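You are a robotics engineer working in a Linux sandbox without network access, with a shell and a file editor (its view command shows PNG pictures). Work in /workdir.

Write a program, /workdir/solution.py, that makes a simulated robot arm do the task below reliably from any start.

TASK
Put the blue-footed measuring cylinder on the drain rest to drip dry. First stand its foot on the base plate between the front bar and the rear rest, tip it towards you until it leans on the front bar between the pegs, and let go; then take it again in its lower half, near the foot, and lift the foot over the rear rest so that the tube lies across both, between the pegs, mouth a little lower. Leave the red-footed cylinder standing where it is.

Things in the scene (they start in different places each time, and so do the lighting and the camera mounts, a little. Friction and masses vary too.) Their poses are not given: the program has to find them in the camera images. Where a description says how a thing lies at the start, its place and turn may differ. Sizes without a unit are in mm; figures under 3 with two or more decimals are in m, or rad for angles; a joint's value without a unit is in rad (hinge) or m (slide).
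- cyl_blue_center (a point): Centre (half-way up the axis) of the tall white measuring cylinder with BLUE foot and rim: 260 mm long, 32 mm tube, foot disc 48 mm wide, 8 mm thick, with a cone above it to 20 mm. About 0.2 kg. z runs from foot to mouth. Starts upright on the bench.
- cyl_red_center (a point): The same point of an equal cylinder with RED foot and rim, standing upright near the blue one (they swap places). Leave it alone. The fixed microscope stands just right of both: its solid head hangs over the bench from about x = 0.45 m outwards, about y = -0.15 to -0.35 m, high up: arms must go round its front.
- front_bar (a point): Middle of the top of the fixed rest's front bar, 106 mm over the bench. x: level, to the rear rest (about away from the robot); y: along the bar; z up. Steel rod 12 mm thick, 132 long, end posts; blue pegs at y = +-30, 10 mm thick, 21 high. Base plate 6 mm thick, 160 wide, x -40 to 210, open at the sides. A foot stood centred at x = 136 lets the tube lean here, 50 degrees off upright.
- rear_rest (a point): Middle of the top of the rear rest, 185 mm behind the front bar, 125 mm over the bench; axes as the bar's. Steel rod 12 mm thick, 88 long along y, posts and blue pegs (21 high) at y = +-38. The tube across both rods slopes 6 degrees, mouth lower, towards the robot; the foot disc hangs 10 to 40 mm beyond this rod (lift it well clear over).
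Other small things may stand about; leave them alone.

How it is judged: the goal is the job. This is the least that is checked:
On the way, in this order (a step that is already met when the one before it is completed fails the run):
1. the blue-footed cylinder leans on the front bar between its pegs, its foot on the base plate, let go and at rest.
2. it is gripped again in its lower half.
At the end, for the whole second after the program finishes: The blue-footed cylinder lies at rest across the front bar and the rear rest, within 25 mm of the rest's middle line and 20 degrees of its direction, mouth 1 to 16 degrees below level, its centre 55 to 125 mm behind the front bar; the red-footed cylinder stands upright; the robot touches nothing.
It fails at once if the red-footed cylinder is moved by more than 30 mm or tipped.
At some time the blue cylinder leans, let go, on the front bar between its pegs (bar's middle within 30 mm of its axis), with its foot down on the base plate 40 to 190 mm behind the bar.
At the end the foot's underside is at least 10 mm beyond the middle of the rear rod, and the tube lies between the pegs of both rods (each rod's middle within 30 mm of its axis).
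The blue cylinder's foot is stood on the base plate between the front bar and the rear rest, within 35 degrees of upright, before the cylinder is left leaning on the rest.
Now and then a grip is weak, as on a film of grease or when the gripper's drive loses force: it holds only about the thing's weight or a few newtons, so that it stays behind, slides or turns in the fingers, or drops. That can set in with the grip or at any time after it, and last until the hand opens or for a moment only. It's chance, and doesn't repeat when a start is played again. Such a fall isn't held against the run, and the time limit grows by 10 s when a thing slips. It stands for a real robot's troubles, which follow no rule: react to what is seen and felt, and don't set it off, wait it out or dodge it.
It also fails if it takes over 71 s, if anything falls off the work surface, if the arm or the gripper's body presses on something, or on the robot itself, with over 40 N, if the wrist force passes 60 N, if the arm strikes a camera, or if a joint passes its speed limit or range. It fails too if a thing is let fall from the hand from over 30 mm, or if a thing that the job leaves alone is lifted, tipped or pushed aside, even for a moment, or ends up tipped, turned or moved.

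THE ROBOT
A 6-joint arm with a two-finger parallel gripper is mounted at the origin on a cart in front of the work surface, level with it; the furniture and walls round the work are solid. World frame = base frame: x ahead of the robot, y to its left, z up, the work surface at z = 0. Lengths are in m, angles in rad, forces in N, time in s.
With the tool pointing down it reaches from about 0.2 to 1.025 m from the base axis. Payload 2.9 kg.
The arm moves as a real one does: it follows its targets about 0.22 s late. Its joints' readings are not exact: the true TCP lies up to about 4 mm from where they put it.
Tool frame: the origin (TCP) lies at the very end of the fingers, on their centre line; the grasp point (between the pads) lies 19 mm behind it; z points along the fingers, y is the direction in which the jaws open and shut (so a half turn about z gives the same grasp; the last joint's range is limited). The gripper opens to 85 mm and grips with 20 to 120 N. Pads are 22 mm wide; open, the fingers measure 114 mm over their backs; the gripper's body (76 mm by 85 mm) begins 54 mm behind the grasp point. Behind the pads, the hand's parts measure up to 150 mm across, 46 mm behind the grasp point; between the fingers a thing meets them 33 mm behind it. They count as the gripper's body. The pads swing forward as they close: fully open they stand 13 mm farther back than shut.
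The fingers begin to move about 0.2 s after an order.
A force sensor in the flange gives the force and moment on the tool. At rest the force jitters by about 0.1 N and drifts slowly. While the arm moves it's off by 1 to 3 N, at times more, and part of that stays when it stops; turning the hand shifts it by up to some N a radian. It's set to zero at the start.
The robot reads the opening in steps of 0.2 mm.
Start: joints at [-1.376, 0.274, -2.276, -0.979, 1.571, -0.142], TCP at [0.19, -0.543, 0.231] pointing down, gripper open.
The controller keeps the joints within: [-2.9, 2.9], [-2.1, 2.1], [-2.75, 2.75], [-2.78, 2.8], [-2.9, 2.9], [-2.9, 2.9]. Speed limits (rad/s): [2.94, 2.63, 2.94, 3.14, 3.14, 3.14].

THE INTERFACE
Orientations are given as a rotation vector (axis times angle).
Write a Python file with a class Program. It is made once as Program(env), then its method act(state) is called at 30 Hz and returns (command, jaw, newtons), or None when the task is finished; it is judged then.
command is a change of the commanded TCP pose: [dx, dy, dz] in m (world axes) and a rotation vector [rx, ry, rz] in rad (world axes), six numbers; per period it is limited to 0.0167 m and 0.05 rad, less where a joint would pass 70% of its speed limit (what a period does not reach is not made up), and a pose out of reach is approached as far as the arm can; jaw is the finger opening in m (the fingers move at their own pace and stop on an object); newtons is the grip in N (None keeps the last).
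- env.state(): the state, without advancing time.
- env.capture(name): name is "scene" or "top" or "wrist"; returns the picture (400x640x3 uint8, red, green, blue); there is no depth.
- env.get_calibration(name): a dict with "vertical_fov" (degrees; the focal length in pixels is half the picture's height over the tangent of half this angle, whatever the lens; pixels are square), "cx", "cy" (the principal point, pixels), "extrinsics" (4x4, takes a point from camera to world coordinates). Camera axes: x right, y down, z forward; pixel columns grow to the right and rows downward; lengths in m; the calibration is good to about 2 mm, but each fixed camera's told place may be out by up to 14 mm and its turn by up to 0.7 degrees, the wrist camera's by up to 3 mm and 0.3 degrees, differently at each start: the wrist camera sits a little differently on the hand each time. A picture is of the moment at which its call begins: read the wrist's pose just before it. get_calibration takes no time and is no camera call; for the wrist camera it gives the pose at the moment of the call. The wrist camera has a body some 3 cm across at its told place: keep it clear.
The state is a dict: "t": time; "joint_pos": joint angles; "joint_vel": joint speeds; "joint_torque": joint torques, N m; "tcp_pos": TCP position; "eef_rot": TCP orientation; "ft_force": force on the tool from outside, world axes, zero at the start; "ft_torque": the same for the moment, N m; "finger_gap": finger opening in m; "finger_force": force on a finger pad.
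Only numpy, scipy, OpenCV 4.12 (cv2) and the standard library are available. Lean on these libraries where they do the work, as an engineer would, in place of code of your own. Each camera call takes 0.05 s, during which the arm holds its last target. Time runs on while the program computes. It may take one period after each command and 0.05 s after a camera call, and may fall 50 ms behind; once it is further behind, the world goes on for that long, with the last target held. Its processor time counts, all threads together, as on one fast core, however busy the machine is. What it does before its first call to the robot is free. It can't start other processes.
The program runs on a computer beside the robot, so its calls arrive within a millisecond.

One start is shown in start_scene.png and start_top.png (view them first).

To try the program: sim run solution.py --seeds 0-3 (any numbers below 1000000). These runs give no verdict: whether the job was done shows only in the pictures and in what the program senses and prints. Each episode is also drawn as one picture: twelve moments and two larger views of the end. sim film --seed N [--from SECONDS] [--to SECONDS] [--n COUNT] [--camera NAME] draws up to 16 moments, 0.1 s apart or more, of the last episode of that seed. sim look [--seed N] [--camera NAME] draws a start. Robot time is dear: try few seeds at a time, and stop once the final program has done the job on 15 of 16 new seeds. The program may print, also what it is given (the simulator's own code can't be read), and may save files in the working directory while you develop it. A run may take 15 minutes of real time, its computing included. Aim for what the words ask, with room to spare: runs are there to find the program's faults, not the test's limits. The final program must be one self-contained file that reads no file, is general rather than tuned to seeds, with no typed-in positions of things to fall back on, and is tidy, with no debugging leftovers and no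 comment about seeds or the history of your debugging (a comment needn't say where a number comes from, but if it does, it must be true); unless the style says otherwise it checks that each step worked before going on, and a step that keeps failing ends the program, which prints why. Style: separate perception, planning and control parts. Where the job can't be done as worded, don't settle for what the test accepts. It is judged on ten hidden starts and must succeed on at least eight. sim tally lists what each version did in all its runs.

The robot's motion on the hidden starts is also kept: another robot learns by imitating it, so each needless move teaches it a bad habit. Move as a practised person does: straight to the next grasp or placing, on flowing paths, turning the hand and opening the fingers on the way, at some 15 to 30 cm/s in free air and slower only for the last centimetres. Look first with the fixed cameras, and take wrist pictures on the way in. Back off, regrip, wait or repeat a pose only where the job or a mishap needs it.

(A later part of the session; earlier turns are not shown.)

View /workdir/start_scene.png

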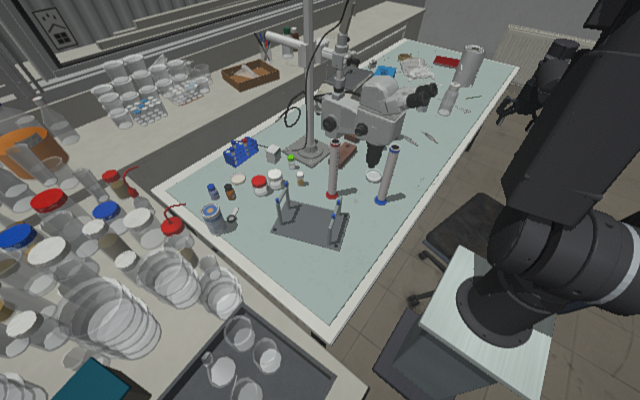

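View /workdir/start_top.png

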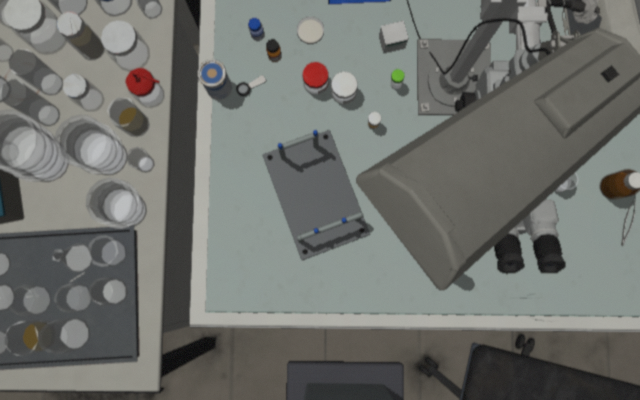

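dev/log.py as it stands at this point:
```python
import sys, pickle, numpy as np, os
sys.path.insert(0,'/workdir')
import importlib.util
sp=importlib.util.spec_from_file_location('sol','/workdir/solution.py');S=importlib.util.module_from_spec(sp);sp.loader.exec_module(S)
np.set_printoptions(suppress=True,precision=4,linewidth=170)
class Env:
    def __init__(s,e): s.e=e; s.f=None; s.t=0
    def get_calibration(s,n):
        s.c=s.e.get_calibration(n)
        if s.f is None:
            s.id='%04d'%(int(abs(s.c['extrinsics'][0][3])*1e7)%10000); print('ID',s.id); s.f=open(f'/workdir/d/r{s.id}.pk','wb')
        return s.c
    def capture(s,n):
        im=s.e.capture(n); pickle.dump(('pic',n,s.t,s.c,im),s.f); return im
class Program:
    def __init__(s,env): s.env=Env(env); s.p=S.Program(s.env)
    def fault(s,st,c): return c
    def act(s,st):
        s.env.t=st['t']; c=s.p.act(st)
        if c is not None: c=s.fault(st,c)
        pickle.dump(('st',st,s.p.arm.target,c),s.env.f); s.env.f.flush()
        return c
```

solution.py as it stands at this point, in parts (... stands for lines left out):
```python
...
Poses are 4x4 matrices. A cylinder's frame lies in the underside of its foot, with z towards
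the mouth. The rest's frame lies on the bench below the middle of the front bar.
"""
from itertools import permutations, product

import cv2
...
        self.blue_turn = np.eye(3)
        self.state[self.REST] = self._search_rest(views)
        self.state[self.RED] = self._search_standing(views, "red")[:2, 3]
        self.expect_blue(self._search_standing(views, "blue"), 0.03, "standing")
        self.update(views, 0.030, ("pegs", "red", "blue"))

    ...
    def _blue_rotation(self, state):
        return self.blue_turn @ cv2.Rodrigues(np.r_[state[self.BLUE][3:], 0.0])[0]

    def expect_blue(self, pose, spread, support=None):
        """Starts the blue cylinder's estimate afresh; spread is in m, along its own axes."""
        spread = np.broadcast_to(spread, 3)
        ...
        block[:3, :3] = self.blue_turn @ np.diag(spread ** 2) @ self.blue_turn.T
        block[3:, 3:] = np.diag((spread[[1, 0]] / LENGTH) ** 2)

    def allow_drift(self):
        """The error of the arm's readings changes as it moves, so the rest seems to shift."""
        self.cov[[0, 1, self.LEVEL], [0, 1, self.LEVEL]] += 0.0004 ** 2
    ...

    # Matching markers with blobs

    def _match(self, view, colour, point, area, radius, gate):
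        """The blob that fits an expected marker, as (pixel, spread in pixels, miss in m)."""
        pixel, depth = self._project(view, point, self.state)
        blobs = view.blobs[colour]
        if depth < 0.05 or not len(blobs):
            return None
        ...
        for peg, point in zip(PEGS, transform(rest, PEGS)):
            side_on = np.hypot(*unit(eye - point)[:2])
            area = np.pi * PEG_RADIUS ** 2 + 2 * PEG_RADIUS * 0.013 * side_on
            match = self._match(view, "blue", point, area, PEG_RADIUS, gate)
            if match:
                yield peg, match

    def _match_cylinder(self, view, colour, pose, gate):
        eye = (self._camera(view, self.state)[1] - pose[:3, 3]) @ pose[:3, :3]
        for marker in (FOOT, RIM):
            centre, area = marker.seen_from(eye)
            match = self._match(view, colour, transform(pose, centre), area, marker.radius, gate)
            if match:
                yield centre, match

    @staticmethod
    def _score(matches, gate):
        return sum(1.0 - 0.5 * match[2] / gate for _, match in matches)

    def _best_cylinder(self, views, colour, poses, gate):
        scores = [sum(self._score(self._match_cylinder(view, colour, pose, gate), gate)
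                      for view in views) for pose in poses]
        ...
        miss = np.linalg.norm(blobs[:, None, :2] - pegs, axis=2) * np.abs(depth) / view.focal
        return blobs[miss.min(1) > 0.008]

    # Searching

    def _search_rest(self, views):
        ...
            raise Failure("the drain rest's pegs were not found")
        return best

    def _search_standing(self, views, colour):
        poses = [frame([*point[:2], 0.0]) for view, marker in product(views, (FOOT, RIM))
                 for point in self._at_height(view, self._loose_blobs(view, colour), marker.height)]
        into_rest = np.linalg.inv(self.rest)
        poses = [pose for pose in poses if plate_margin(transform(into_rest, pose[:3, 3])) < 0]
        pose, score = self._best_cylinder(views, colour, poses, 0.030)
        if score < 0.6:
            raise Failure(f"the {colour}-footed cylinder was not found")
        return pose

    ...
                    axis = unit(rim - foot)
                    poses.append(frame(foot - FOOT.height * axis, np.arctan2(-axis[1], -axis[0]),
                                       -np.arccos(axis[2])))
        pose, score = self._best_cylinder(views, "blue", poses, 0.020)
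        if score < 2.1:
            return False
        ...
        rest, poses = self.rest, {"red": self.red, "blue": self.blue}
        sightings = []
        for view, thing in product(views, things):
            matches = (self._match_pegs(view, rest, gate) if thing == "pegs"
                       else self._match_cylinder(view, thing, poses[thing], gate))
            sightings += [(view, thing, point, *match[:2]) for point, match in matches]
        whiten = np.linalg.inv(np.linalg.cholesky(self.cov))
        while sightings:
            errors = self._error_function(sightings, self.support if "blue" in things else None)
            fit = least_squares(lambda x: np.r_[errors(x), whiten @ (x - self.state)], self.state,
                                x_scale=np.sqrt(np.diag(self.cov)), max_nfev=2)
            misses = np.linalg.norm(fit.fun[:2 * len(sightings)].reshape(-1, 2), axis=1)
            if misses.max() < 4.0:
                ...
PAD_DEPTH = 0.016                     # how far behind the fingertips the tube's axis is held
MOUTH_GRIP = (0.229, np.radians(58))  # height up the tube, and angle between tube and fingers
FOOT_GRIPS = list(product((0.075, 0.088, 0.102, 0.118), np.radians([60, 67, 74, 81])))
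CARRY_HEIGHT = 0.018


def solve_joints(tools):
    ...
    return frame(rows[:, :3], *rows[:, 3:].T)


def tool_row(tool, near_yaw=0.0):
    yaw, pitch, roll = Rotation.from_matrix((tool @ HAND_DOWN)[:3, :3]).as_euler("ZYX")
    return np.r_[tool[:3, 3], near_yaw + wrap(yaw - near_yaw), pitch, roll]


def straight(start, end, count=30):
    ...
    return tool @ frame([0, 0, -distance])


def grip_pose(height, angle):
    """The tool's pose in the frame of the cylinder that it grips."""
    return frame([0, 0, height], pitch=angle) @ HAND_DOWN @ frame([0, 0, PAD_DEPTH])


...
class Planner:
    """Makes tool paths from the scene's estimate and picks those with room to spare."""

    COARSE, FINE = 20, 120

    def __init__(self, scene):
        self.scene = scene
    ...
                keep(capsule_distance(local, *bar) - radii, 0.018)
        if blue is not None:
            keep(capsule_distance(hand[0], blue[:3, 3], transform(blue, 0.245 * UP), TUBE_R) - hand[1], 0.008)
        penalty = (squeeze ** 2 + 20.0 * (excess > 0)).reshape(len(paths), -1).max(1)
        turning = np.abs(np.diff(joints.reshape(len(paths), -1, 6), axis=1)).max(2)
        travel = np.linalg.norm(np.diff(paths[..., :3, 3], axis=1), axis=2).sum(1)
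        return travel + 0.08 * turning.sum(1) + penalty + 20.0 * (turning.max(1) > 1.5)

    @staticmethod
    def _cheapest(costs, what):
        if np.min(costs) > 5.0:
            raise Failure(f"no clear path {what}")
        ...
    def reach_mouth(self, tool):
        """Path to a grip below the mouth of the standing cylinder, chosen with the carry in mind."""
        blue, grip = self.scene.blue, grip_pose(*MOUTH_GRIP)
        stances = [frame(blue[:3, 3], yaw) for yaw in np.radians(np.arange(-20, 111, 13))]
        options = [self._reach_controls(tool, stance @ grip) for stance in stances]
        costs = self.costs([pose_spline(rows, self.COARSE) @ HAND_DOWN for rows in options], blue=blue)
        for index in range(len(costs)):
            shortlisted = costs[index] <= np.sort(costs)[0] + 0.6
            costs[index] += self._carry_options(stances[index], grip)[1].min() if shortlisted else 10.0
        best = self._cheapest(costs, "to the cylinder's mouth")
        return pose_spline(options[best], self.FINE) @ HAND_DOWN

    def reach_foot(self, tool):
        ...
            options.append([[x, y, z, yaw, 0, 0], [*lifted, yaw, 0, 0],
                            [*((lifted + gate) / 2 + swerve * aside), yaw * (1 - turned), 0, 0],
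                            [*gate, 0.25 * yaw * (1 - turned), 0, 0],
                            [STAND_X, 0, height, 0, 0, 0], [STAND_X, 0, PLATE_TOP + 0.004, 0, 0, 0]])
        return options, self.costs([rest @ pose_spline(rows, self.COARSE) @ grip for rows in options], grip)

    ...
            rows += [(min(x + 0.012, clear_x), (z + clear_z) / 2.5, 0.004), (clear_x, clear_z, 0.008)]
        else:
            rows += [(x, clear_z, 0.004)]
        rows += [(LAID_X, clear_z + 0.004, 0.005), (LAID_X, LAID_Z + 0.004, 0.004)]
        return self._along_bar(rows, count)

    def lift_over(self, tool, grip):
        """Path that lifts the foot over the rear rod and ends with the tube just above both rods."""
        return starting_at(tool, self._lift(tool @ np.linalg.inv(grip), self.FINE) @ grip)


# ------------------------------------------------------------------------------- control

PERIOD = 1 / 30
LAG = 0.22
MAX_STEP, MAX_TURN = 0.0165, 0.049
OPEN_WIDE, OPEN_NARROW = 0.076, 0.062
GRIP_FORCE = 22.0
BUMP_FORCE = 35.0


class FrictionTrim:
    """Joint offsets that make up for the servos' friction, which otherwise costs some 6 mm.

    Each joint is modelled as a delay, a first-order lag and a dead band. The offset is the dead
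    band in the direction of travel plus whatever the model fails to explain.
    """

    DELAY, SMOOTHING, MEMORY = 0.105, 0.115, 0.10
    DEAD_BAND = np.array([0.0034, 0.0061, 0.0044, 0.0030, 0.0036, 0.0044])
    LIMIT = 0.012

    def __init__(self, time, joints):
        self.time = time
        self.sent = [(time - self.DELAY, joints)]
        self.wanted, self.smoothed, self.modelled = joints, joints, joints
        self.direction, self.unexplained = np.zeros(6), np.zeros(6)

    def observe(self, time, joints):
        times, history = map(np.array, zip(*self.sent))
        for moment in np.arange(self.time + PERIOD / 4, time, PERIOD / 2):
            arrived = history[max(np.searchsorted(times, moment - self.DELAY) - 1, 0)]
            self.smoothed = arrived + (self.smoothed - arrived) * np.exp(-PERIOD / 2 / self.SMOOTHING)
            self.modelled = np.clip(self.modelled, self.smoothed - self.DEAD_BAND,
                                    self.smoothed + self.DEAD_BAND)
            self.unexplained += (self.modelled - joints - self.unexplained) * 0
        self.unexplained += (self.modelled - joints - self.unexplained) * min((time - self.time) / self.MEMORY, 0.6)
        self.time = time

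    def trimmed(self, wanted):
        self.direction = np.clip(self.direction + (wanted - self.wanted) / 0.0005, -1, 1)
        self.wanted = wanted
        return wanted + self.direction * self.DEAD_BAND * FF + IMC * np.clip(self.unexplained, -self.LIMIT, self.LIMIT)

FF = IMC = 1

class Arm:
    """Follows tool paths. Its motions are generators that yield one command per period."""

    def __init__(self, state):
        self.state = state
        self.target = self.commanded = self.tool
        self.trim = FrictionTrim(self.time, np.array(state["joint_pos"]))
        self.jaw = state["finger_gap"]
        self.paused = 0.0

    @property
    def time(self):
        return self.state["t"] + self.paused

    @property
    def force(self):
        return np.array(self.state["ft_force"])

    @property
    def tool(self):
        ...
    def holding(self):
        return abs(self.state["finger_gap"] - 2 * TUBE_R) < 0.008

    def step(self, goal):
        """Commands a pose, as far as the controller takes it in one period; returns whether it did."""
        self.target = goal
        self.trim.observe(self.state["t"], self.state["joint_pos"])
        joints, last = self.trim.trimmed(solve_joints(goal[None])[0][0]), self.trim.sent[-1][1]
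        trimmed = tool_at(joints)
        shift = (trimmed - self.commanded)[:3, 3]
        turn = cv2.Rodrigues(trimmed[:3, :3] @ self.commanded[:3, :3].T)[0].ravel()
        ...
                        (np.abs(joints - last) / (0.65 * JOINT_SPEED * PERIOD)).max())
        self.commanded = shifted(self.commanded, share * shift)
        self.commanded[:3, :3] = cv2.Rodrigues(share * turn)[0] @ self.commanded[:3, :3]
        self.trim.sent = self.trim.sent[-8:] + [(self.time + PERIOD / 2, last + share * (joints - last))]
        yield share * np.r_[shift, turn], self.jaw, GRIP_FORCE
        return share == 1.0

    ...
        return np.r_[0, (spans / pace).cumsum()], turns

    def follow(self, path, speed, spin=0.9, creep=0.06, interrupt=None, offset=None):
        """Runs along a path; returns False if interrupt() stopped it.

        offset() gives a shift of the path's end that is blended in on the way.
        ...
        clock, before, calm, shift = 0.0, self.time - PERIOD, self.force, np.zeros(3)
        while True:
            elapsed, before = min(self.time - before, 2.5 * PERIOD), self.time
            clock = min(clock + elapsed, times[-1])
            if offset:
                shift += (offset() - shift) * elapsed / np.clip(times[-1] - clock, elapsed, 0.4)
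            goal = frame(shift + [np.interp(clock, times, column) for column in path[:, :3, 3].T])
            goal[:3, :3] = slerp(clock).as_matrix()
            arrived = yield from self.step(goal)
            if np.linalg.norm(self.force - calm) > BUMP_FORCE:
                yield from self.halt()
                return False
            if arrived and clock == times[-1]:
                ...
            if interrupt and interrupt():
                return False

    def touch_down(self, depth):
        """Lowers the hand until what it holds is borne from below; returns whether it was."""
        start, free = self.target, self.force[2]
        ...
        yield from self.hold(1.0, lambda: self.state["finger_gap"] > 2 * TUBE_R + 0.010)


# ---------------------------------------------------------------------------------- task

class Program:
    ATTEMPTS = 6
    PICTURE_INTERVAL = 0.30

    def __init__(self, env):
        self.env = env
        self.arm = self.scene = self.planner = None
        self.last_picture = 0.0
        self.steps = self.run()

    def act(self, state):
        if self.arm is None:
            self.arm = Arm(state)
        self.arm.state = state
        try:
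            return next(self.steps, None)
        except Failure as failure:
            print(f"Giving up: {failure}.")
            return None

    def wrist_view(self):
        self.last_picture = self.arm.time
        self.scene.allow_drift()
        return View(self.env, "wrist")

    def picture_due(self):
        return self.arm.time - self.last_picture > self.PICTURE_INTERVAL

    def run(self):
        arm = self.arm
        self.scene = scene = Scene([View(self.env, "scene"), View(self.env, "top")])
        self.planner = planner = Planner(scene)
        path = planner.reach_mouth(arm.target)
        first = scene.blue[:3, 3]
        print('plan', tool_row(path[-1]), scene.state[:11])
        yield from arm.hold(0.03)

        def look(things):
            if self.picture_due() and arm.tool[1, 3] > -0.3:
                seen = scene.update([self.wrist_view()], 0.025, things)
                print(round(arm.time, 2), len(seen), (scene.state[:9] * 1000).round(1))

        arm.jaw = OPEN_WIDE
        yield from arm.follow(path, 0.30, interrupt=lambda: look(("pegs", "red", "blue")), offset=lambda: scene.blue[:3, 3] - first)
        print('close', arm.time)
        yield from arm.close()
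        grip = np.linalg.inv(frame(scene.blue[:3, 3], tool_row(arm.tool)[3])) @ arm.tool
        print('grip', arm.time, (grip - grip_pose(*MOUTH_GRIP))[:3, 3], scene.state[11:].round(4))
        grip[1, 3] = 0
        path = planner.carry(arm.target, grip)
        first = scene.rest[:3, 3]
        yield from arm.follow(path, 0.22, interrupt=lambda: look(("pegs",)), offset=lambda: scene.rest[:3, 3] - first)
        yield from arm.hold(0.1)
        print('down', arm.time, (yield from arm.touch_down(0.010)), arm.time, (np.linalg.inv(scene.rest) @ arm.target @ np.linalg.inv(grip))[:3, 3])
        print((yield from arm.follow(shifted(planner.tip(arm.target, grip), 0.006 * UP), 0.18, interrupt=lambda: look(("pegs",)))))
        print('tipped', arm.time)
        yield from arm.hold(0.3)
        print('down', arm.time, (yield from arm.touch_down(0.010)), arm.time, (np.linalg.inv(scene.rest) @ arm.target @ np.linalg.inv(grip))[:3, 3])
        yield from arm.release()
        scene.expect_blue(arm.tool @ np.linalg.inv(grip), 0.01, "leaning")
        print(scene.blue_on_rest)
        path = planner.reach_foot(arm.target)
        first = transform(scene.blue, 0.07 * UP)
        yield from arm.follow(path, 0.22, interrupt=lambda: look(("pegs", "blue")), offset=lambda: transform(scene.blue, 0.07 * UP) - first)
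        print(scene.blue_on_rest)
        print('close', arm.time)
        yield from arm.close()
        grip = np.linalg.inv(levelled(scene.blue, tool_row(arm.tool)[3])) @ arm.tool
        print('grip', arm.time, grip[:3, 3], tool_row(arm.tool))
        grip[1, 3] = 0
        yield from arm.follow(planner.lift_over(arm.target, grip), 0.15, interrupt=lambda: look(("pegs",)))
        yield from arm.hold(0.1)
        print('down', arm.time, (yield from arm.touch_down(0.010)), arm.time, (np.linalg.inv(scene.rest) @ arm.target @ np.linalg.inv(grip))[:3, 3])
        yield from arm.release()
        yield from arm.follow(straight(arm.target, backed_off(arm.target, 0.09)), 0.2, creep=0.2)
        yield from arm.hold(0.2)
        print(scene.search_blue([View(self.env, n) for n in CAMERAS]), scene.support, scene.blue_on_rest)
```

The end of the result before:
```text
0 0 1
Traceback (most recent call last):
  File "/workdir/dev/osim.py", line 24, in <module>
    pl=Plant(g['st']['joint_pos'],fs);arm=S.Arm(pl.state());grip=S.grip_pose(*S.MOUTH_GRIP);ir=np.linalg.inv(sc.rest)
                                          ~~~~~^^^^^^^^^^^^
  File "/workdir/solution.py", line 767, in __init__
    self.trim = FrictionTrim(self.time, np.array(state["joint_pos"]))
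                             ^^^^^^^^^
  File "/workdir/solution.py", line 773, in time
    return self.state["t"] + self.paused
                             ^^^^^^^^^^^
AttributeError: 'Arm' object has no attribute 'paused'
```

```bash
cd /workdir; sed -i '/^        self.paused = 0.0/d; s/^        self.state = state\n//' solution.py; sed -i 's/^        self.target = self.commanded = self.tool/        self.paused = 0.0\n&/' solution.py; wc -l solution.py; python3 -m dev.osim
```

```text
957 solution.py
0 0 1
  [-0.6 -0.1 -0.5] [-6 -6 -3  6 17 19 19 19 19 19 19 19 19 19 19 18 18 15 12] [9 8 7 6 6 6 6 5]
      tip [  1   0  -5  -9 -10  -9  -9  -9  -8  -8  -8  -8  -8  -8  -8  -7  -7  -4   0] [ 0 -1 -2 -1  0  0  1  0  0]
  [0.2 0.  1.4] [-5 -5 -9 -4  2  6 11 11 11 11 10 10 10 10  9] [6 5 4 3 3 3 4 4]
      tip [ 0  0 -3 -6 -7 -6 -6 -6 -5 -5 -5 -5 -4 -4 -4 -3  1  3] [2 1 0 0 1 2 2 1 1]
0 1 1
  [ 0.3 -0.5 -0.4] [-6 -6 -2  5 12 13 14 15 15 15 15 15 15 15 14 14 14 12 10] [9 8 8 8 7 7 7 6]
      tip [ 2  2 -2 -4 -4 -3 -3 -2 -2 -2 -2 -3 -3 -3 -3 -4 -4 -1  3] [3 2 1 2 3 5 5 5 5]
  [ 1.3 -1.   0.8] [-5 -5 -6  2  8 12 16 15 13 13 13 13 13 13 12] [9 7 6 5 5 5 5 5]
      tip [ 1  1  0 -1 -2 -2 -2 -2 -2 -2 -2 -3 -3 -3 -3 -2  2  3] [2 1 0 1 3 4 4 3 3]
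1 1 1
  [-0.8 -3.   0.1] [-6 -5  1  9 13 14 13 13 13 13 13 13 12 12 12 11 11  8  5] [ 4  2  1  0 -1 -1 -1 -1]
      tip [-5 -5 -2  1  1  0  0  0  0  0  0  0 -1 -1 -1 -2 -3 -2 -2] [-2 -3 -3 -3 -1 -1 -1 -2 -2]
  [-1.1 -3.5 -3.6] [-10 -10  -2   9  13  14  13  12  11  11  11  11  11  11  10] [6 4 2 1 1 0 0 0]
      tip [-4 -4 -2  1  1  0  0  0  0  0  0 -1 -1 -1 -2 -1 -2 -2] [-3 -3 -4 -3 -2 -1  0 -1 -1]
1 1 0.6
  [-0.1 -1.4  0.9] [-5 -3  1  5  7 10 12 13 13 13 13 13 12 12 12 11 11 10  8] [6 4 2 1 1 1 1 2]
      tip [-1 -1  1  3  2  0  0  0  0  0  0  0 -1 -1 -1 -2 -3 -4 -5] [-4 -4 -4 -3 -1  0  0  0 -1]
  [-0.5 -2.6 -2.4] [-9 -8  2 11 13 12 10 10 11 11 11 11 11 11 10] [ 6  4  2  0  0 -1 -1 -1]
      tip [-5 -4  2  4  3  1  0  0  0  0  0 -1 -1 -1 -2 -3 -5 -5] [-4 -4 -4 -3 -2 -1  0 -1 -1]
1 1 1.4
  [-1.  -4.2  0.7] [-5 -5  0  8 15 16 14 13 13 13 13 13 12 12 12 11 11  7  4] [ 3  2  1  0 -1 -2 -2 -2]
      tip [-6 -6 -5 -3 -2 -1 -1  0  0  0  0  0 -1 -1 -1 -2 -3  0  1] [ 0 -1 -2 -2 -1 -1 -1 -2 -2]
  [-1.6 -4.4 -4.9] [-11 -11  -6   6  12  15  16  14  12  11  11  11  11  11  10] [6 4 2 1 1 1 0 0]
      tip [-4 -4 -3 -1 -1 -1 -1  0  0  0  0 -1 -1 -1 -2 -1  1  1] [-1 -2 -4 -3 -2 -1 -1 -1 -2]
1 0 1
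  [-1.3 -2.6  2.1] [-4 -4  1 10 16 17 17 17 17 17 17 17 17 17 17 16 16 13  9] [ 6  4  2  0 -1 -1 -1 -1]
      tip [-5 -6 -8 -7 -6 -6 -6 -5 -5 -5 -5 -5 -4 -4 -4 -5 -5 -4 -3] [-4 -5 -6 -5 -4 -4 -4 -4 -4]
  [-2.2 -2.4 -3.2] [-10 -10  -6   4   8  11  11  11  10  10  10  10  10   9   8] [ 5  3  1  1  0  0  0 -1]
      tip [-5 -5 -7 -6 -6 -5 -5 -5 -5 -4 -4 -4 -4 -4 -4 -3 -3 -3] [-3 -5 -5 -5 -4 -3 -3 -3 -3]
```

```bash
cd /workdir; python3 - <<'E'
s=open('solution.py').read()
def rep(a,b):
    global s
    assert s.count(a)==1,a
    s=s.replace(a,b)
a=s.index("class FrictionTrim:");b=s.index("class Arm:")
s=s[:a]+'''class FrictionTrim:
    """Joint offsets that make up for the servos' friction, which puts the hand up to 9 mm off.

    A joint trails its target by a dead band. The servos take that up by themselves, but only
    while the whole arm moves slowly; the offset supplies what they have not taken up.
    """

    DEAD_BAND = np.array([0.0034, 0.0061, 0.0044, 0.0030, 0.0036, 0.0044])
    SLOW, TAKE_UP_RATE = 0.2, 3.0

    def __init__(self, time, joints):
        self.time, self.joints = time - PERIOD, joints
        self.direction, self.taken_up = np.zeros(6), np.zeros(6)

    def trimmed(self, time, joints):
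        elapsed, change = time - self.time, joints - self.joints
        self.time, self.joints = time, joints
        self.direction = np.clip(self.direction + change / 0.001, -1, 1)
        if np.abs(change).max() < self.SLOW * elapsed:
            self.taken_up += ((self.direction * self.DEAD_BAND - self.taken_up)
                              * (1 - np.exp(-self.TAKE_UP_RATE * elapsed)))
        return joints + FF*(self.direction * self.DEAD_BAND - self.taken_up)

FF=1

'''+s[b:]
rep('''        self.trim.observe(self.state["t"], self.state["joint_pos"])
        joints, last = self.trim.trimmed(solve_joints(goal[None])[0][0]), self.trim.sent[-1][1]
''','''        wanted, last = solve_joints(np.array([goal, self.commanded]))[0]
        joints = self.trim.trimmed(self.time, wanted)
''')
rep('''        self.trim.sent = self.trim.sent[-8:] + [(self.time + PERIOD / 2, last + share * (joints - last))]
''','')
open('solution.py','w').write(s)
E
sed -i 's/in((0,0,1).*/in((1,1,1),(1,1,.6),(1,1,1.4)):/' dev/osim.py; python3 -m dev.osim
```

```text
1 1 1
  [-1.  -0.6  0.4] [-6 -6 -2  7 13 14 14 14 14 14 14 14 14 13 13 13 13 12 10] [8 7 5 4 3 3 3 3]
      tip [-1 -1 -3 -1  0  0  0  0  1  1  1  1  1  1  2  1  0  2  2] [ 1  0 -1  0  1  1  1  1  1]
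  [-0.6 -0.5  0.2] [-6 -6 -3  7 12 14 14 13 13 13 13 13 13 12 11] [8 6 5 4 4 4 4 4]
      tip [ 0  0 -2 -1 -1  0  0  0  1  1  1  1  1  1  1  2  2  1] [ 1  0 -1 -1  0  1  1  1  1]
1 1 0.6
  [-1.1 -0.8  0.7] [-5 -5 -1  7 10 11 12 12 12 12 11 11 11 11 10 10 10 10  9] [7 5 3 3 2 2 2 2]
      tip [-2 -2  0  3  3  3  4  4  4  4  4  5  5  5  5  5  4  3  2] [2 0 0 0 1 2 1 1 1]
  [-0.9 -0.7 -0.4] [-6 -7  0 10 15 15 14 14 14 14 14 14 14 13 12] [9 7 5 4 3 3 3 3]
      tip [-1 -1  0  2  2  2  3  3  3  3  3  4  4  4  3  3  2  1] [ 1  0 -1 -1  0  1  1  1  1]
1 1 1.4
  [-0.9 -0.5  0.2] [-6 -6 -3  6 15 16 16 16 16 16 16 16 16 16 15 15 15 13 10] [8 7 6 6 5 4 4 4]
      tip [ 0 -1 -4 -5 -4 -4 -3 -3 -3 -3 -2 -2 -2 -2 -2 -2 -3  0  2] [ 1  0 -1  0  1  1  1  1  1]
  [-0.3 -0.4  0.7] [-5 -6 -7  2  8 11 13 13 12 12 12 12 12 11 10] [7 5 4 3 3 3 3 3]
      tip [-1 -1 -2 -2 -1 -1  0  0  1  1  1  1  2  2  1  2  5  5] [4 3 2 2 3 3 3 2 2]
```

```bash
cd /workdir; python3 - <<'E'
s=open('solution.py').read()
def rep(a,b):
    global s
    assert s.count(a)==1,a
    s=s.replace(a,b)
def between(a,b,new):
    global s
    i=s.index(a);j=s.index(b,i) if b else len(s);s=s[:i]+new+s[j:]
rep("return joints + FF*(self.direction * self.DEAD_BAND - self.taken_up)\n\nFF=1\n","return joints + self.direction * self.DEAD_BAND - self.taken_up\n\n")
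# ---- perception
rep('''        self.expect_blue(self._search_standing(views, "blue"), 0.03, "standing")''','''        self.expect_blue(self._search_standing(views, "blue"), 0.03, 0.05, "standing")''')
between("    def expect_blue","    def allow_drift",'''    def expect_blue(self, pose, spread, wobble, support=None, pivot=0.0):
        """Starts the blue cylinder's estimate afresh from an expected pose.

        The point `pivot` up its axis may be off by `spread` along the cylinder's own axes, and
        the cylinder turned about that point by the angle `wobble`.
        """
        self.support = support
        self.blue_turn = pose[:3, :3].copy()
        self.state[self.BLUE] = np.r_[pose[:3, 3], 0.0, 0.0]
        causes = np.eye(5)
        causes[:3] = self.blue_turn @ np.c_[np.eye(3), (0, pivot, 0), (-pivot, 0, 0)]
        causes *= np.r_[np.broadcast_to(spread, 3), wobble, wobble]
        self.cov[self.BLUE, :] = self.cov[:, self.BLUE] = 0.0
        self.cov[self.BLUE, self.BLUE] = causes @ causes.T

''')
rep('''    def _match(self, view, colour, point,''','''    def _match(self, view, blobs, point,''')
rep('''        pixel, depth = self._project(view, point, self.state)
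        blobs = view.blobs[colour]
''','''        pixel, depth = self._project(view, point, self.state)
''')
rep('self._match(view, "blue", point,','self._match(view, view.blobs["blue"], point,')
rep("def _match_cylinder(self, view, colour, pose, gate):","def _match_cylinder(self, view, blobs, pose, gate):")
rep("self._match(view, colour, transform","self._match(view, blobs, transform")
between("    def _best_cylinder","    # Searching",'''    def _best_cylinder(self, loose, poses, gate):
        scores = [sum(self._score(self._match_cylinder(view, blobs, pose, gate), gate)
                      for view, blobs in loose) for pose in poses]
        return (poses[np.argmax(scores)], max(scores)) if scores else (None, 0.0)

    def _loose_blobs(self, view, colour):
        """The blobs of a colour that are neither pegs nor parts of pegs."""
        blobs = view.blobs[colour]
        pegs, depth = self._project(view, transform(self.rest, PEGS), self.state)
        size = np.abs(depth) / view.focal
        near = np.linalg.norm(blobs[:, None, :2] - pegs, axis=2) * size < 0.012
        return blobs[~(near & (blobs[:, 2:] * size ** 2 < 3.5e-4)).any(1)]

''')
between("    def _search_standing","        if score < 0.6",'''    def _search_standing(self, views, colour):
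        loose = [(view, self._loose_blobs(view, colour)) for view in views]
        poses = [frame([*point[:2], 0.0]) for (view, blobs), marker in product(loose, (FOOT, RIM))
                 for point in self._at_height(view, blobs, marker.height)]
        into_rest = np.linalg.inv(self.rest)
        poses = [pose for pose in poses if plate_margin(transform(into_rest, pose[:3, 3])) < 0]
        pose, score = self._best_cylinder(loose, poses, 0.030)
''')
between('''        pose, score = self._best_cylinder(views, "blue"''',"    # Fitting",'''        pose, score = self._best_cylinder(loose, poses, 0.020)
        if score < 2.1:
            return False
        self.expect_blue(pose, 0.03, 0.15)
        seen = self.update(views, 0.020, ("blue",))
        local = self.blue_on_rest
        misfit = {name: np.abs(support_errors(name, local[:3, 3], local[:3, 2])).max()
                  for name in ("standing", "leaning", "across", "lying")}
        misfit["standing"] /= 2
        support = min(misfit, key=misfit.get)
        if misfit[support] < 0.012:
            self.expect_blue(self.blue, 0.02, 0.1, support)
            seen = self.update(views, 0.020, ("blue",))
        return seen == {FOOT, RIM}

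''')
rep('''            matches = (self._match_pegs(view, rest, gate) if thing == "pegs"
                       else self._match_cylinder(view, thing, poses[thing], gate))''','''            matches = (self._match_pegs(view, rest, gate) if thing == "pegs" else
                       self._match_cylinder(view, self._loose_blobs(view, thing), poses[thing], gate))''')
rep("x_scale=np.sqrt(np.diag(self.cov)), max_nfev=2)","x_scale=np.sqrt(np.diag(self.cov)), max_nfev=2)")
# ---- planning
rep("(squeeze ** 2 + 20.0 * (excess > 0))","(squeeze ** 2 + self.BLOCKED * ((squeeze > 1.15) | (excess > 0)))")
rep("penalty + 20.0 * (turning.max(1) > 1.5)","penalty + self.BLOCKED * (turning.max(1) > 1.5)")
rep("    COARSE, FINE = 20, 120\n","    COARSE, FINE = 20, 120            # poses per path, for weighing it and for following it\n    BLOCKED = 20.0                    # the cost of a collision or a pose out of reach\n")
rep('''    @staticmethod
    def _cheapest(costs, what):
        if np.min(costs) > 5.0:''','''    def _cheapest(self, costs, what):
        if np.min(costs) >= self.BLOCKED:''')
rep("if shortlisted else 10.0","if shortlisted else np.inf")
rep('''        for index in range(len(costs)):
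            shortlisted = costs[index] <= np.sort(costs)[0] + 0.6
            costs[index] += self._carry_options(stances[index], grip)[1].min() if shortlisted else np.inf
        best = self._cheapest(costs, "to the cylinder's mouth")
''','''        totals = np.full(len(costs), np.inf)
        for index in np.argsort(costs):
            if costs[index] + 0.25 < totals.min():
                totals[index] = costs[index] + self._carry_options(stances[index], grip)[1].min()
        best = self._cheapest(totals, "to the cylinder's mouth")
''')
rep('''        stances = [frame(blue[:3, 3], yaw) for yaw in np.radians(np.arange(-20, 111, 13))]''',
'''        stances = [frame(blue[:3, 3], yaw) for yaw in (*np.radians(np.arange(-20, 111, 13)), tool_row(tool)[3])]''')
rep("[STAND_X, 0, PLATE_TOP + 0.004, 0, 0, 0]","[STAND_X, 0, PLATE_TOP + HOVER, 0, 0, 0]")
rep("CARRY_HEIGHT = 0.018\n","CARRY_HEIGHT = 0.019\nHOVER = 0.002                         # paths end this far above a support; the rest goes by feel\n")
rep("(LAID_X, LAID_Z + 0.004, 0.004)]","(LAID_X, LAID_Z + HOVER, HOVER)]")
rep('''def grip_pose(height, angle):''','''def grip_pose(height, angle, depth=PAD_DEPTH):''')
rep("frame([0, 0, PAD_DEPTH])","frame([0, 0, depth])")
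rep('''def tool_row(tool, near_yaw=0.0):
    yaw, pitch, roll = Rotation.from_matrix((tool @ HAND_DOWN)[:3, :3]).as_euler("ZYX")
    return np.r_[tool[:3, 3], near_yaw + wrap(yaw - near_yaw), pitch, roll]
''','''def tool_row(tool):
    """A tool pose as a control row, with the angles counted from the hand pointing down."""
    return np.r_[tool[:3, 3], Rotation.from_matrix((tool @ HAND_DOWN)[:3, :3]).as_euler("ZYX")]
''')
rep('''self._lift(tool @ np.linalg.inv(grip), self.FINE) @ grip)
''','''self._lift(tool @ np.linalg.inv(grip), self.FINE) @ grip)

    # After a mishap

    def _flat_spot(self, foot):
        """A place near the foot where it can stand without straddling the plate's edge."""
        spot = transform(np.linalg.inv(self.scene.rest), foot)
        room = FOOT_R + 0.008
        if abs(plate_margin(spot)) < room:
            on_top = plate_margin(spot) > 0 and spot[2] > PLATE_TOP / 2
            spot[1] = np.copysign(PLATE_HALF_WIDTH + (-room if on_top else room), spot[1])
        spot[2] = floor_height(spot) + HOVER
        return transform(self.scene.rest, spot)

    def stand_down(self, tool):
        """Path that rights the cylinder, which has slipped in the hand, and stands it down nearby."""
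        blue = self.scene.blue
        upright = turned_to(blue, UP)
        upright[:3, 3] = self._flat_spot(blue[:3, 3])
        return straight(blue, upright) @ np.linalg.inv(blue) @ tool

    def lay_down(self, tool):
        """Path that puts the slipped foot down: over the rear rod if nearly there, else on the plate."""
        grip = np.linalg.inv(levelled(self.scene.blue, heading_of(self.scene.blue))) @ tool
        x, _, z = self.scene.blue_on_rest[:3, 3]
        if z > REAR_ROD[2] + ROD_R and x > REAR_ROD[0] - 0.015:
            return self.lift_over(tool, grip)
        low_x, low_z = np.clip(x, STAND_X - 0.020, STAND_X - 0.005), PLATE_TOP + 0.019 + HOVER
        rows = [(x, z, 0.0), (min(x, STAND_X + 0.005), (z + low_z) / 2, 0.0), (low_x, low_z, 0.0)]
        return starting_at(tool, self._along_bar(rows, self.FINE) @ grip)

    def _raise(self, cylinder, turn, count):
        """Cylinder poses that roll it upright over its foot's edge, turning it by an angle."""
        share, tilt = np.linspace(0, 1, count), tilt_of(cylinder)
        edge = transform(cylinder, [-FOOT_R, 0, 0])
        yaws = heading_of(cylinder) + turn * share ** 2
        poses = frame(edge + 0.003 * np.sqrt(share)[:, None] * UP, yaws, tilt * (share - 1)) @ frame([FOOT_R, 0, 0])
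        poses[:, :3, 3] += share[:, None] ** 3 * (self._flat_spot(poses[-1, :3, 3]) - poses[-1, :3, 3])
        return poses

    def reach_fallen(self, tool):
        """Path to a grip on the fallen cylinder, and the turn with which it can then be raised."""
        blue = levelled(self.scene.blue, heading_of(self.scene.blue))
        turns = np.radians([0, -60, 60, -120, 120])
        raises = [self._raise(blue, turn, self.COARSE) for turn in turns]
        options = []
        for height, angle, flip in product((0.229, 0.19), np.radians([62, 85]), (0, np.pi)):
            grip = grip_pose(height, angle, 0.007) @ frame([0, 0, 0], flip)
            rows = self._reach_controls(tool, blue @ grip)
            costs = (self.costs([pose_spline(rows, self.COARSE) @ HAND_DOWN])
                     + self.costs([poses @ grip for poses in raises], grip))
            options.append((costs.min(), rows, turns[costs.argmin()]))
        _, rows, turn = options[self._cheapest([option[0] for option in options], "to the fallen cylinder")]
        return pose_spline(rows, self.FINE) @ HAND_DOWN, turn

    def raise_fallen(self, tool, turn):
        blue = levelled(self.scene.blue, heading_of(self.scene.blue))
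        return self._raise(blue, turn, self.FINE) @ np.linalg.inv(blue) @ tool

    def look_out(self, tool, number):
        """Path up to one of several poses over the bench from which to look for the cylinder."""
        x, y = transform(self.scene.rest, [(0.08, -0.10, 0), (-0.10, -0.05, 0), (0.15, 0.05, 0)][number])[:2]
        away = tool_row(backed_off(tool, 0.08))
        above = np.r_[away[:2], max(away[2], 0.36), away[3:]]
        return pose_spline([tool_row(tool), away, above, [x, y, 0.42, 0, -0.15, 0]], self.FINE) @ HAND_DOWN
''')
# ---- control
rep("PERIOD = 1 / 30\nLAG = 0.22\n","PERIOD = 1 / 30\nPICTURE_TIME = 0.05\n")
rep("GRIP_FORCE = 22.0\n","GRIP_FORCE = 22.0                     # light, so that the tube gives way in the fingers if pressed\n")
between("    def __init__(self, state):\n        self.state = state\n","    @property\n    def time",'''    def __init__(self, state):
        self.sense(state)
        self.target = self.commanded = self.tool
        self.trim = FrictionTrim(self.time, np.array(state["joint_pos"]))
        self.jaw = state["finger_gap"]
        self.time_to_go = 0.0

    def sense(self, state):
        self.state, self.time = state, state["t"]

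''')
between("    @property\n    def time(","    @property\n    def force","")
rep('''    def step(self, goal):''','''    @property
    def squeezing(self):
        return self.holding and self.state["finger_force"] > 0.4 * GRIP_FORCE

    def step(self, goal):''')
rep("            clock = min(clock + elapsed, times[-1])\n","            clock = min(clock + elapsed, times[-1])\n            self.time_to_go = times[-1] - clock\n")
rep("np.clip(times[-1] - clock, elapsed, 0.4)","np.clip(self.time_to_go, elapsed, 0.4)")
rep('''            if np.linalg.norm(self.force - calm) > BUMP_FORCE:
''','''            if np.linalg.norm(self.force) > BUMP_FORCE and np.linalg.norm(self.force - calm) > 15.0:
''')
rep("BUMP_FORCE = 35.0","BUMP_FORCE = 38.0")
rep("returns False if interrupt() stopped it.","returns False if a bump or interrupt() stopped it.")
between("    def touch_down","# ---------------------------------------------------------------------------------- task",'''    def touch_down(self):
        """Sinks the hand a few millimetres, until what it holds is borne from below."""
        start, free = self.target, self.force[2]
        for sunk in np.arange(1, 28) * 0.008 * PERIOD:
            if self.force[2] > free + 4.0:
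                yield from self.step(shifted(start, ((self.tool - start)[2, 3] + 0.0005) * UP))
                return
            free += 0.2 * (self.force[2] - free) if self.force[2] < free + 1.5 else 0.0
            yield from self.step(shifted(start, -sunk * UP))

    def close(self):
        """Shuts the fingers and waits until they stop; returns whether they squeeze the tube."""
        self.jaw = 0.0
        yield from self.hold(1.0, lambda: self.squeezing or self.state["finger_gap"] < 0.02)
        yield from self.hold(PERIOD)
        return self.squeezing

    def release(self):
        self.jaw = OPEN_NARROW
        loose = max(self.state["finger_gap"], 2 * TUBE_R) + 0.004
        yield from self.hold(1.0, lambda: self.state["finger_gap"] > loose)


''')
between("class Program:",None,'''class Program:
    MAX_TRIES = 4

    def __init__(self, env):
        self.env = env
        self.arm = self.scene = self.planner = None
        self.last_picture = -np.inf
        self.has_stood = False
        self.steps = self.run()

    def act(self, state):
        self.arm = self.arm or Arm(state)
        self.arm.sense(state)
        try:
            return next(self.steps, None)
        except Failure as failure:
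            print(f"Giving up: {failure}.")
            return None

    def run(self):
        """Does whichever step the cylinder's pose calls for, until it lies across the rest."""
        self.scene = Scene([self.view("scene"), self.view("top")])
        self.planner = Planner(self.scene)
        tries = Counter()
        while step := self.next_step():
            tries[step] += 1
            if tries[step] > self.MAX_TRIES:
                raise Failure(f"the step '{step.__name__}' failed {self.MAX_TRIES} times")
            trouble = yield from step()
            if trouble:
                print(f"At {self.arm.time:.1f} s {trouble}; looking at the cylinder again.")
                yield from self.find_cylinder()
        yield from self.withdraw()

    def next_step(self):
        local, support = self.scene.blue_on_rest, self.scene.support
        foot, axis = local[:3, 3], local[:3, 2]
        if support == "standing":
            return self.stand_and_lean
        on_bar = (foot[0] > 0.04 and axis[0] < -0.3 and abs(rod_gap(foot, axis, FRONT_BAR)) < 0.012
                  and abs(foot[1] - foot[0] * axis[1] / axis[0]) < 0.025)
        if on_bar and self.has_stood:
            laid = support == "across" and abs(foot[0] - LAID_X) < 0.014
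            return None if laid else self.lay_across
        if abs(support_errors("lying", foot, axis)[0]) < 0.015:
            return self.raise_fallen
        raise Failure("the cylinder is caught in a pose from which it cannot be taken")

    # Looking

    def view(self, name):
        view = View(self.env, name)
        self.arm.time += PICTURE_TIME
        self.last_picture = self.arm.time
        return view

    def all_views(self):
        return [self.view(name) for name in CAMERAS]

    def wrist_view_every(self, interval):
        if self.arm.time - self.last_picture < interval:
            return None
        self.scene.allow_drift()
        return self.view("wrist")

    def find_cylinder(self):
        """Lets go and finds the cylinder at rest, moving the arm out of the way if need be."""
        arm, scene = self.arm, self.scene
        yield from arm.release()
        lookouts, before = iter(range(3)), None
        for _ in range(12):
            yield from arm.hold(0.15)
            if scene.search_blue(self.all_views()):
                ends = transform(scene.blue, [0 * UP, LENGTH * UP])
                if before is not None and np.abs(ends - before).max() < 0.005:
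                    return
                before = ends
            elif (number := next(lookouts, None)) is not None:
                yield from arm.follow(self.planner.look_out(arm.target, number), 0.28, creep=0.28)
            else:
                break
        raise Failure("the cylinder was not found at rest after a mishap")

    # Moves shared by the steps

    def reach(self, path, things):
        """Goes to a grip, correcting it by wrist pictures; returns whether they confirmed it."""
        arm, scene = self.arm, self.scene
        spot = transform(np.linalg.inv(scene.blue), path[-1, :3, 3])[2] * UP
        planned, seen = transform(scene.blue, spot), set()

        def look():
            if 0.1 < arm.time_to_go < 2.4 and (view := self.wrist_view_every(0.27)):
                seen.update(scene.update([view], 0.025, things))
            return arm.time_to_go < 0.45 and not seen

        arm.jaw = OPEN_WIDE
        if np.linalg.norm((path[-1] - path[0])[:3, 3]) < 0.1:
            seen.update(scene.update([self.view("wrist")], 0.025, things))
        return (yield from arm.follow(path, 0.28, interrupt=look,
                                      offset=lambda: transform(scene.blue, spot) - planned))

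    def grip_on_cylinder(self):
        """The tool's pose in the frame of the cylinder, which the fingers have centred."""
        tool = self.arm.tool
        grip = np.linalg.inv(levelled(self.scene.blue, tool_row(tool)[3])) @ tool
        ideal = grip_pose(0.0, np.arctan2(-grip[0, 2], -grip[2, 2]))
        ideal[[0, 2], 3] = grip[[0, 2], 3]
        return ideal

    def move_held(self, path, speed, grip, marker, tolerance):
        """Moves the cylinder and watches a marker on it; returns False if it slips in the hand."""
        arm, scene = self.arm, self.scene
        planned = scene.rest[:3, 3]

        def marker_place(view):
            return scene.held_marker(view, arm.tool @ np.linalg.inv(grip), marker)

        first = marker_place(self.view("wrist"))

        def slipped():
            if not arm.squeezing:
                return True
            if not (view := self.wrist_view_every(0.27)):
                return False
            scene.update([view], 0.015, ("pegs",))
            place = marker_place(view)
            if first is None:
                return False
            DEBUG.append(None if place is None else (1000 * (place - first)).round(1).tolist())
            return place is None or np.linalg.norm(place - first) > tolerance

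        return (yield from arm.follow(path, speed, creep=0.05, interrupt=slipped,
                                      offset=lambda: scene.rest[:3, 3] - planned))

    def put_down_slipped(self, grip, plan):
        """Stops, measures how the cylinder now sits in the hand and, if it does, puts it down."""
        arm, scene = self.arm, self.scene
        yield from arm.hold(0.3)
        if abs(arm.state["finger_gap"] - 2 * TUBE_R) > 0.015:
            return
        scene.expect_blue(arm.tool @ np.linalg.inv(grip), (0.005, 0.002, 0.015), 0.12, pivot=grip[2, 3])
        views = self.all_views()
        scene.update(views, 0.08, ("blue",))
        yield from arm.follow(plan(arm.target), 0.10, creep=0.04)
        yield from arm.touch_down()

    def let_go(self, grip, support):
        yield from self.arm.release()
        self.scene.expect_blue(self.arm.tool @ np.linalg.inv(grip), 0.008, 0.04, support, LENGTH / 2)

    # The steps; each returns None, or what went wrong

    def stand_and_lean(self):
        arm, planner = self.arm, self.planner
        if not (yield from self.reach(planner.reach_mouth(arm.target), ("pegs", "red", "blue"))):
            return "the cylinder was not where it was expected"
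        if not (yield from arm.close()):
            return "the grip below the mouth did not take"
        grip = self.grip_on_cylinder()
        if not (yield from self.move_held(planner.carry(arm.target, grip), 0.20, grip, RIM, 0.004)):
            yield from self.put_down_slipped(grip, planner.stand_down)
            return "the cylinder slipped while it was carried"
        yield from arm.touch_down()
        self.has_stood = True
        if not (yield from arm.follow(planner.tip(arm.target, grip), 0.16, interrupt=lambda: not arm.holding)):
            yield from self.put_down_slipped(grip, planner.stand_down)
            return "the cylinder slipped or caught while it was tipped"
        yield from arm.hold(0.1)
        yield from self.let_go(grip, "leaning")

    def lay_across(self):
        arm, scene, planner = self.arm, self.scene, self.planner
        if not (yield from self.reach(planner.reach_foot(arm.target), ("pegs", "blue"), FOOT)):
            return "the cylinder was not seen resting on the front bar"
        if not (yield from arm.close()):
            return "the grip near the foot did not take"
        grip = self.grip_on_cylinder()
        if not (yield from self.move_held(planner.lift_over(arm.target, grip), 0.14, grip, FOOT, 0.007)):
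            yield from self.put_down_slipped(grip, planner.lay_down)
            return "the cylinder slipped while its foot was lifted"
        yield from arm.touch_down()
        yield from self.let_go(grip, "across")
        yield from self.withdraw()
        if FOOT not in scene.update(self.all_views(), 0.025, ("blue",)):
            return "the cylinder was not seen lying across the rest"

    def raise_fallen(self):
        arm = self.arm
        path, turn = self.planner.reach_fallen(arm.target)
        if not (yield from self.reach(path, ("pegs", "blue"))):
            return "the fallen cylinder was not where it was expected"
        if not (yield from arm.close()):
            return "the grip on the fallen cylinder did not take"
        grip = np.linalg.inv(self.scene.blue) @ arm.tool
        if not (yield from arm.follow(self.planner.raise_fallen(arm.target, turn), 0.16,
                                      interrupt=lambda: not arm.holding)):
            return "the cylinder slipped while it was raised"
        yield from arm.touch_down()
        yield from self.let_go(grip, "standing")

    def withdraw(self):
        """Backs the open hand away until it is well clear of the cylinder."""
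        tool = self.arm.target
        distance = 0.07 - transform(np.linalg.inv(tool), transform(self.scene.blue, 0.08 * UP))[2]
        if distance > 0.02:
            yield from self.arm.follow(straight(tool, backed_off(tool, distance)), 0.2, creep=0.2)

DEBUG = []
''')
rep("from itertools","from collections import Counter\nfrom itertools")
rep("def reach(self, path, things):","def reach(self, path, things, marker):")
rep("0.45 and not seen","0.45 and marker not in seen")
rep('("pegs", "red", "blue"))):','("pegs", "red", "blue"), RIM)):')
rep('self.reach(path, ("pegs", "blue"))','self.reach(path, ("pegs", "blue"), RIM)')
open('solution.py','w').write(s)
E
python3 - <<'E'
s=open('/workdir/dev/log.py').read()
s=s.replace("        return c\n","""        if c is None: print('end',st['t'],s.p.scene.support,s.p.scene.blue_on_rest[:3,3],s.p.scene.blue_on_rest[:3,2],getattr(S,'DEBUG',''))
        return c
""")
open('/workdir/dev/log.py','w').write(s)
E
cat > dev/rand.py <<'E'
from dev.off import *
g=pickle.load(open('d/g0.pk','rb'));e=Env(g);sc=S.Scene([S.View(e,'scene'),S.View(e,'top')]);P=S.Planner(sc);arm=S.Arm(g['st'])
rng=np.random.default_rng(0);grip=S.grip_pose(*S.MOUTH_GRIP);n=0
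def redgap(path,gr):
    pts=[S.spheres_at(path,S.HAND)]+([S.spheres_at(path@np.linalg.inv(gr),S.CYLINDER)] if gr is not None else [])
    r=sc.red[:3,3];return min((S.capsule_distance(c,r,r+.25*S.UP,.017)-q).min() for c,q in pts)
while n<150:
    r=rng.uniform(.455,.56);a=rng.uniform(.15,.5);sc.state[:3]=r*np.cos(a),r*np.sin(a),a+rng.uniform(-.2,.25)
    A=np.array([rng.uniform(.39,.58),rng.uniform(-.14,.05)]);B=np.array([rng.uniform(.55,.73),rng.uniform(-.14,.09)])
    if np.linalg.norm(A-B)<.095 or max(S.plate_margin(S.transform(np.linalg.inv(sc.rest),np.r_[x,0])) for x in(A,B))>-.045: continue
    if rng.random()<.5:A,B=B,A
    n+=1;sc.state[4:6]=A;sc.expect_blue(S.frame([*B,0]),.01,.01,'standing')
    try:
        t=time.time();p=P.reach_mouth(arm.tool);t=time.time()-t;c=P.carry(p[-1],grip);tp=P.tip(c[-1],grip)
        sc.expect_blue(tp[-1]@np.linalg.inv(grip),.01,.01);rf=P.reach_foot(tp[-1]);g2=np.linalg.inv(sc.blue)@rf[-1];lo=P.lift_over(rf[-1],g2)
        cs=np.array([P.costs([x],gg)[0] for x,gg in((p,None),(c,grip),(tp,None),(rf,None),(lo,None))]);rg=np.array([redgap(p,None),redgap(c,grip),redgap(tp,None)])
        if rg.min()<.03 or cs.max()>2 or cs[1:].max()>1 or t>.5: print(sc.state[:3].round(2),'red',A.round(2),'blue',B.round(2),'yaw',S.tool_row(p[-1])[3].round(2),cs.round(2),rg.round(3),round(t,2))
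    except S.Failure as f: print(sc.state[:3],A,B,f)
E
python3 -m dev.rand; sim run dev/log.py --seeds 0-1
```

```text
[0.51 0.13 0.06] red [0.39 0.01] blue [ 0.71 -0.  ] yaw 1.24 [1.34 0.3  0.35 0.33 1.05] [0.103 0.208 0.054] 0.15
[0.5431 0.0905 0.3353] [ 0.5518 -0.056 ] [0.4689 0.0177] no clear path to the cylinder's mouth
[0.44 0.15 0.46] red [0.56 0.03] blue [ 0.42 -0.07] yaw 0.1 [1.12 1.25 0.35 0.36 0.33] [0.034 0.014 0.075] 0.19
[0.48 0.16 0.48] red [0.59 0.05] blue [ 0.41 -0.03] yaw 0.1 [1.24 1.36 0.35 0.33 0.31] [0.027 0.01  0.065] 0.18
[0.48 0.15 0.49] red [0.69 0.04] blue [ 0.41 -0.01] yaw 1.47 [1.07 0.97 0.35 0.33 0.31] [0.19  0.018 0.103] 0.32
[0.52 0.12 0.19] red [ 0.57 -0.05] blue [ 0.47 -0.04] yaw 1.69 [1.21 1.22 0.36 0.33 0.31] [0.033 0.01  0.084] 0.16
[0.45 0.13 0.43] red [0.57 0.03] blue [ 0.47 -0.03] yaw 1.69 [1.6  1.19 0.35 0.36 0.33] [0.016 0.01  0.059] 0.22
[0.49 0.15 0.53] red [0.66 0.02] blue [ 0.57 -0.11] yaw 1.92 [1.19 0.84 0.35 0.33 0.31] [0.047 0.028 0.103] 0.17
[0.5  0.23 0.32] red [ 0.63 -0.05] blue [ 0.53 -0.12] yaw 1.92 [1.39 0.99 0.36 0.31 0.31] [0.026 0.026 0.219] 0.17
[0.48 0.24 0.55] red [0.59 0.04] blue [ 0.46 -0.04] yaw 1.69 [1.12 1.42 0.36 0.33 0.31] [0.053 0.008 0.138] 0.17
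[0.48 0.22 0.5 ] red [0.64 0.05] blue [ 0.43 -0.12] yaw 1.47 [1.07 1.02 0.36 0.33 0.31] [0.138 0.021 0.138] 0.17
[0.44 0.19 0.41] red [ 0.58 -0.06] blue [ 0.7  -0.14] yaw 1.69 [1.49 1.68 0.35 0.36 0.33] [0.032 0.018 0.196] 0.16
[0.45 0.24 0.48] red [0.58 0.04] blue [ 0.58 -0.06] yaw 0.33 [2.08 1.46 0.35 0.33 0.31] [0.006 0.005 0.15 ] 0.06
[0.46 0.22 0.25] red [0.61 0.06] blue [0.52 0.01] yaw 1.92 [1.5  0.88 0.35 0.33 0.32] [0.022 0.022 0.106] 0.09
[0.5  0.13 0.34] red [ 0.66 -0.03] blue [ 0.44 -0.1 ] yaw 1.47 [1.07 0.75 0.36 0.33 0.31] [0.13  0.029 0.113] 0.23
[0.43 0.23 0.58] red [ 0.63 -0.01] blue [ 0.56 -0.08] yaw 1.92 [2.45 1.96 0.35 0.36 0.33] [-0.003 -0.003  0.218] 0.06
[0.47 0.12 0.07] red [ 0.56 -0.01] blue [ 0.44 -0.13] yaw 0.56 [2.18 1.72 0.35 0.36 0.33] [0.002 0.    0.049] 0.17
[0.5  0.19 0.4 ] red [0.39 0.01] blue [ 0.62 -0.12] yaw 1.24 [1.2  0.5  0.36 0.3  1.39] [0.101 0.166 0.105] 0.11
[0.45 0.18 0.3 ] red [0.63 0.05] blue [ 0.52 -0.01] yaw 1.92 [1.25 0.7  0.35 0.36 0.33] [0.035 0.029 0.085] 0.1
[0.46 0.12 0.06] red [ 0.67 -0.02] blue [ 0.5  -0.06] yaw 1.47 [1.11 0.9  0.35 0.36 0.33] [0.074 0.016 0.058] 0.3
[0.51 0.11 0.45] red [0.72 0.02] blue [ 0.53 -0.08] yaw 1.47 [1.13 0.88 0.35 0.33 0.31] [0.096 0.019 0.077] 0.29
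[0.5335 0.1439 0.2075] [ 0.3956 -0.0068] [ 0.5694 -0.1288] no clear path to the cylinder's foot
[0.55 0.1  0.31] red [0.43 0.02] blue [ 0.55 -0.1 ] yaw 0.79 [1.17 0.38 0.43 0.38 1.03] [0.088 0.088 0.037] 0.2
[0.5 0.2 0.6] red [0.6  0.05] blue [ 0.46 -0.06] yaw 0.33 [1.47 1.35 0.36 0.31 0.31] [0.019 0.02  0.091] 0.23
[0.49 0.21 0.44] red [0.59 0.07] blue [ 0.39 -0.1 ] yaw 0.33 [1.1  1.2  0.36 0.33 0.31] [0.073 0.015 0.088] 0.23
seed 0: ran (17.18 s)
  peaks (forces smoothed over 0.04 s; joint_speed as a share of its limit): {'wrist_N': 32.03, 'joint_speed': 0.46}
  printed:
    ID 7380
    end 15.7333 across [0.2174 0.0012 0.1446] [-0.9947 -0.0044 -0.1029] [[0.0, -0.0], [0.0, -0.0], [-0.0, -0.1], [0.0, -0.2], [-0.1, -0.2], [-0.1, -0.2], [0.0, 0.0], [0.0, -0.0], [0.0, 0.0], [-0.0, -0.0], [-0.1, 0.0], [-0.1, -0.0]]
seed 1: ran (17.48 s)
  peaks (forces smoothed over 0.04 s; joint_speed as a share of its limit): {'wrist_N': 32.59, 'joint_speed': 0.46}
  printed:
    ID 3701
    end 16.0333 across [0.2179 0.0038 0.1446] [-0.9945 -0.0208 -0.1028] [[0.1, -1.8], [0.1, -2.5], [0.1, -2.5], [0.1, -2.6], [0.1, -2.6], [0.0, -2.6], [0.0, -2.6], [0.0, -2.6], [-0.0, -0.0], [-0.0, -0.1], [0.0, -0.1], [-0.1, -0.1], [-2.4, 0.3], [0.0, -0.1]]
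seed 0 drawn, picture: /workdir/pics/film_13_0.png
seed 1 drawn, picture: /workdir/pics/film_13_1.png
2 run
```

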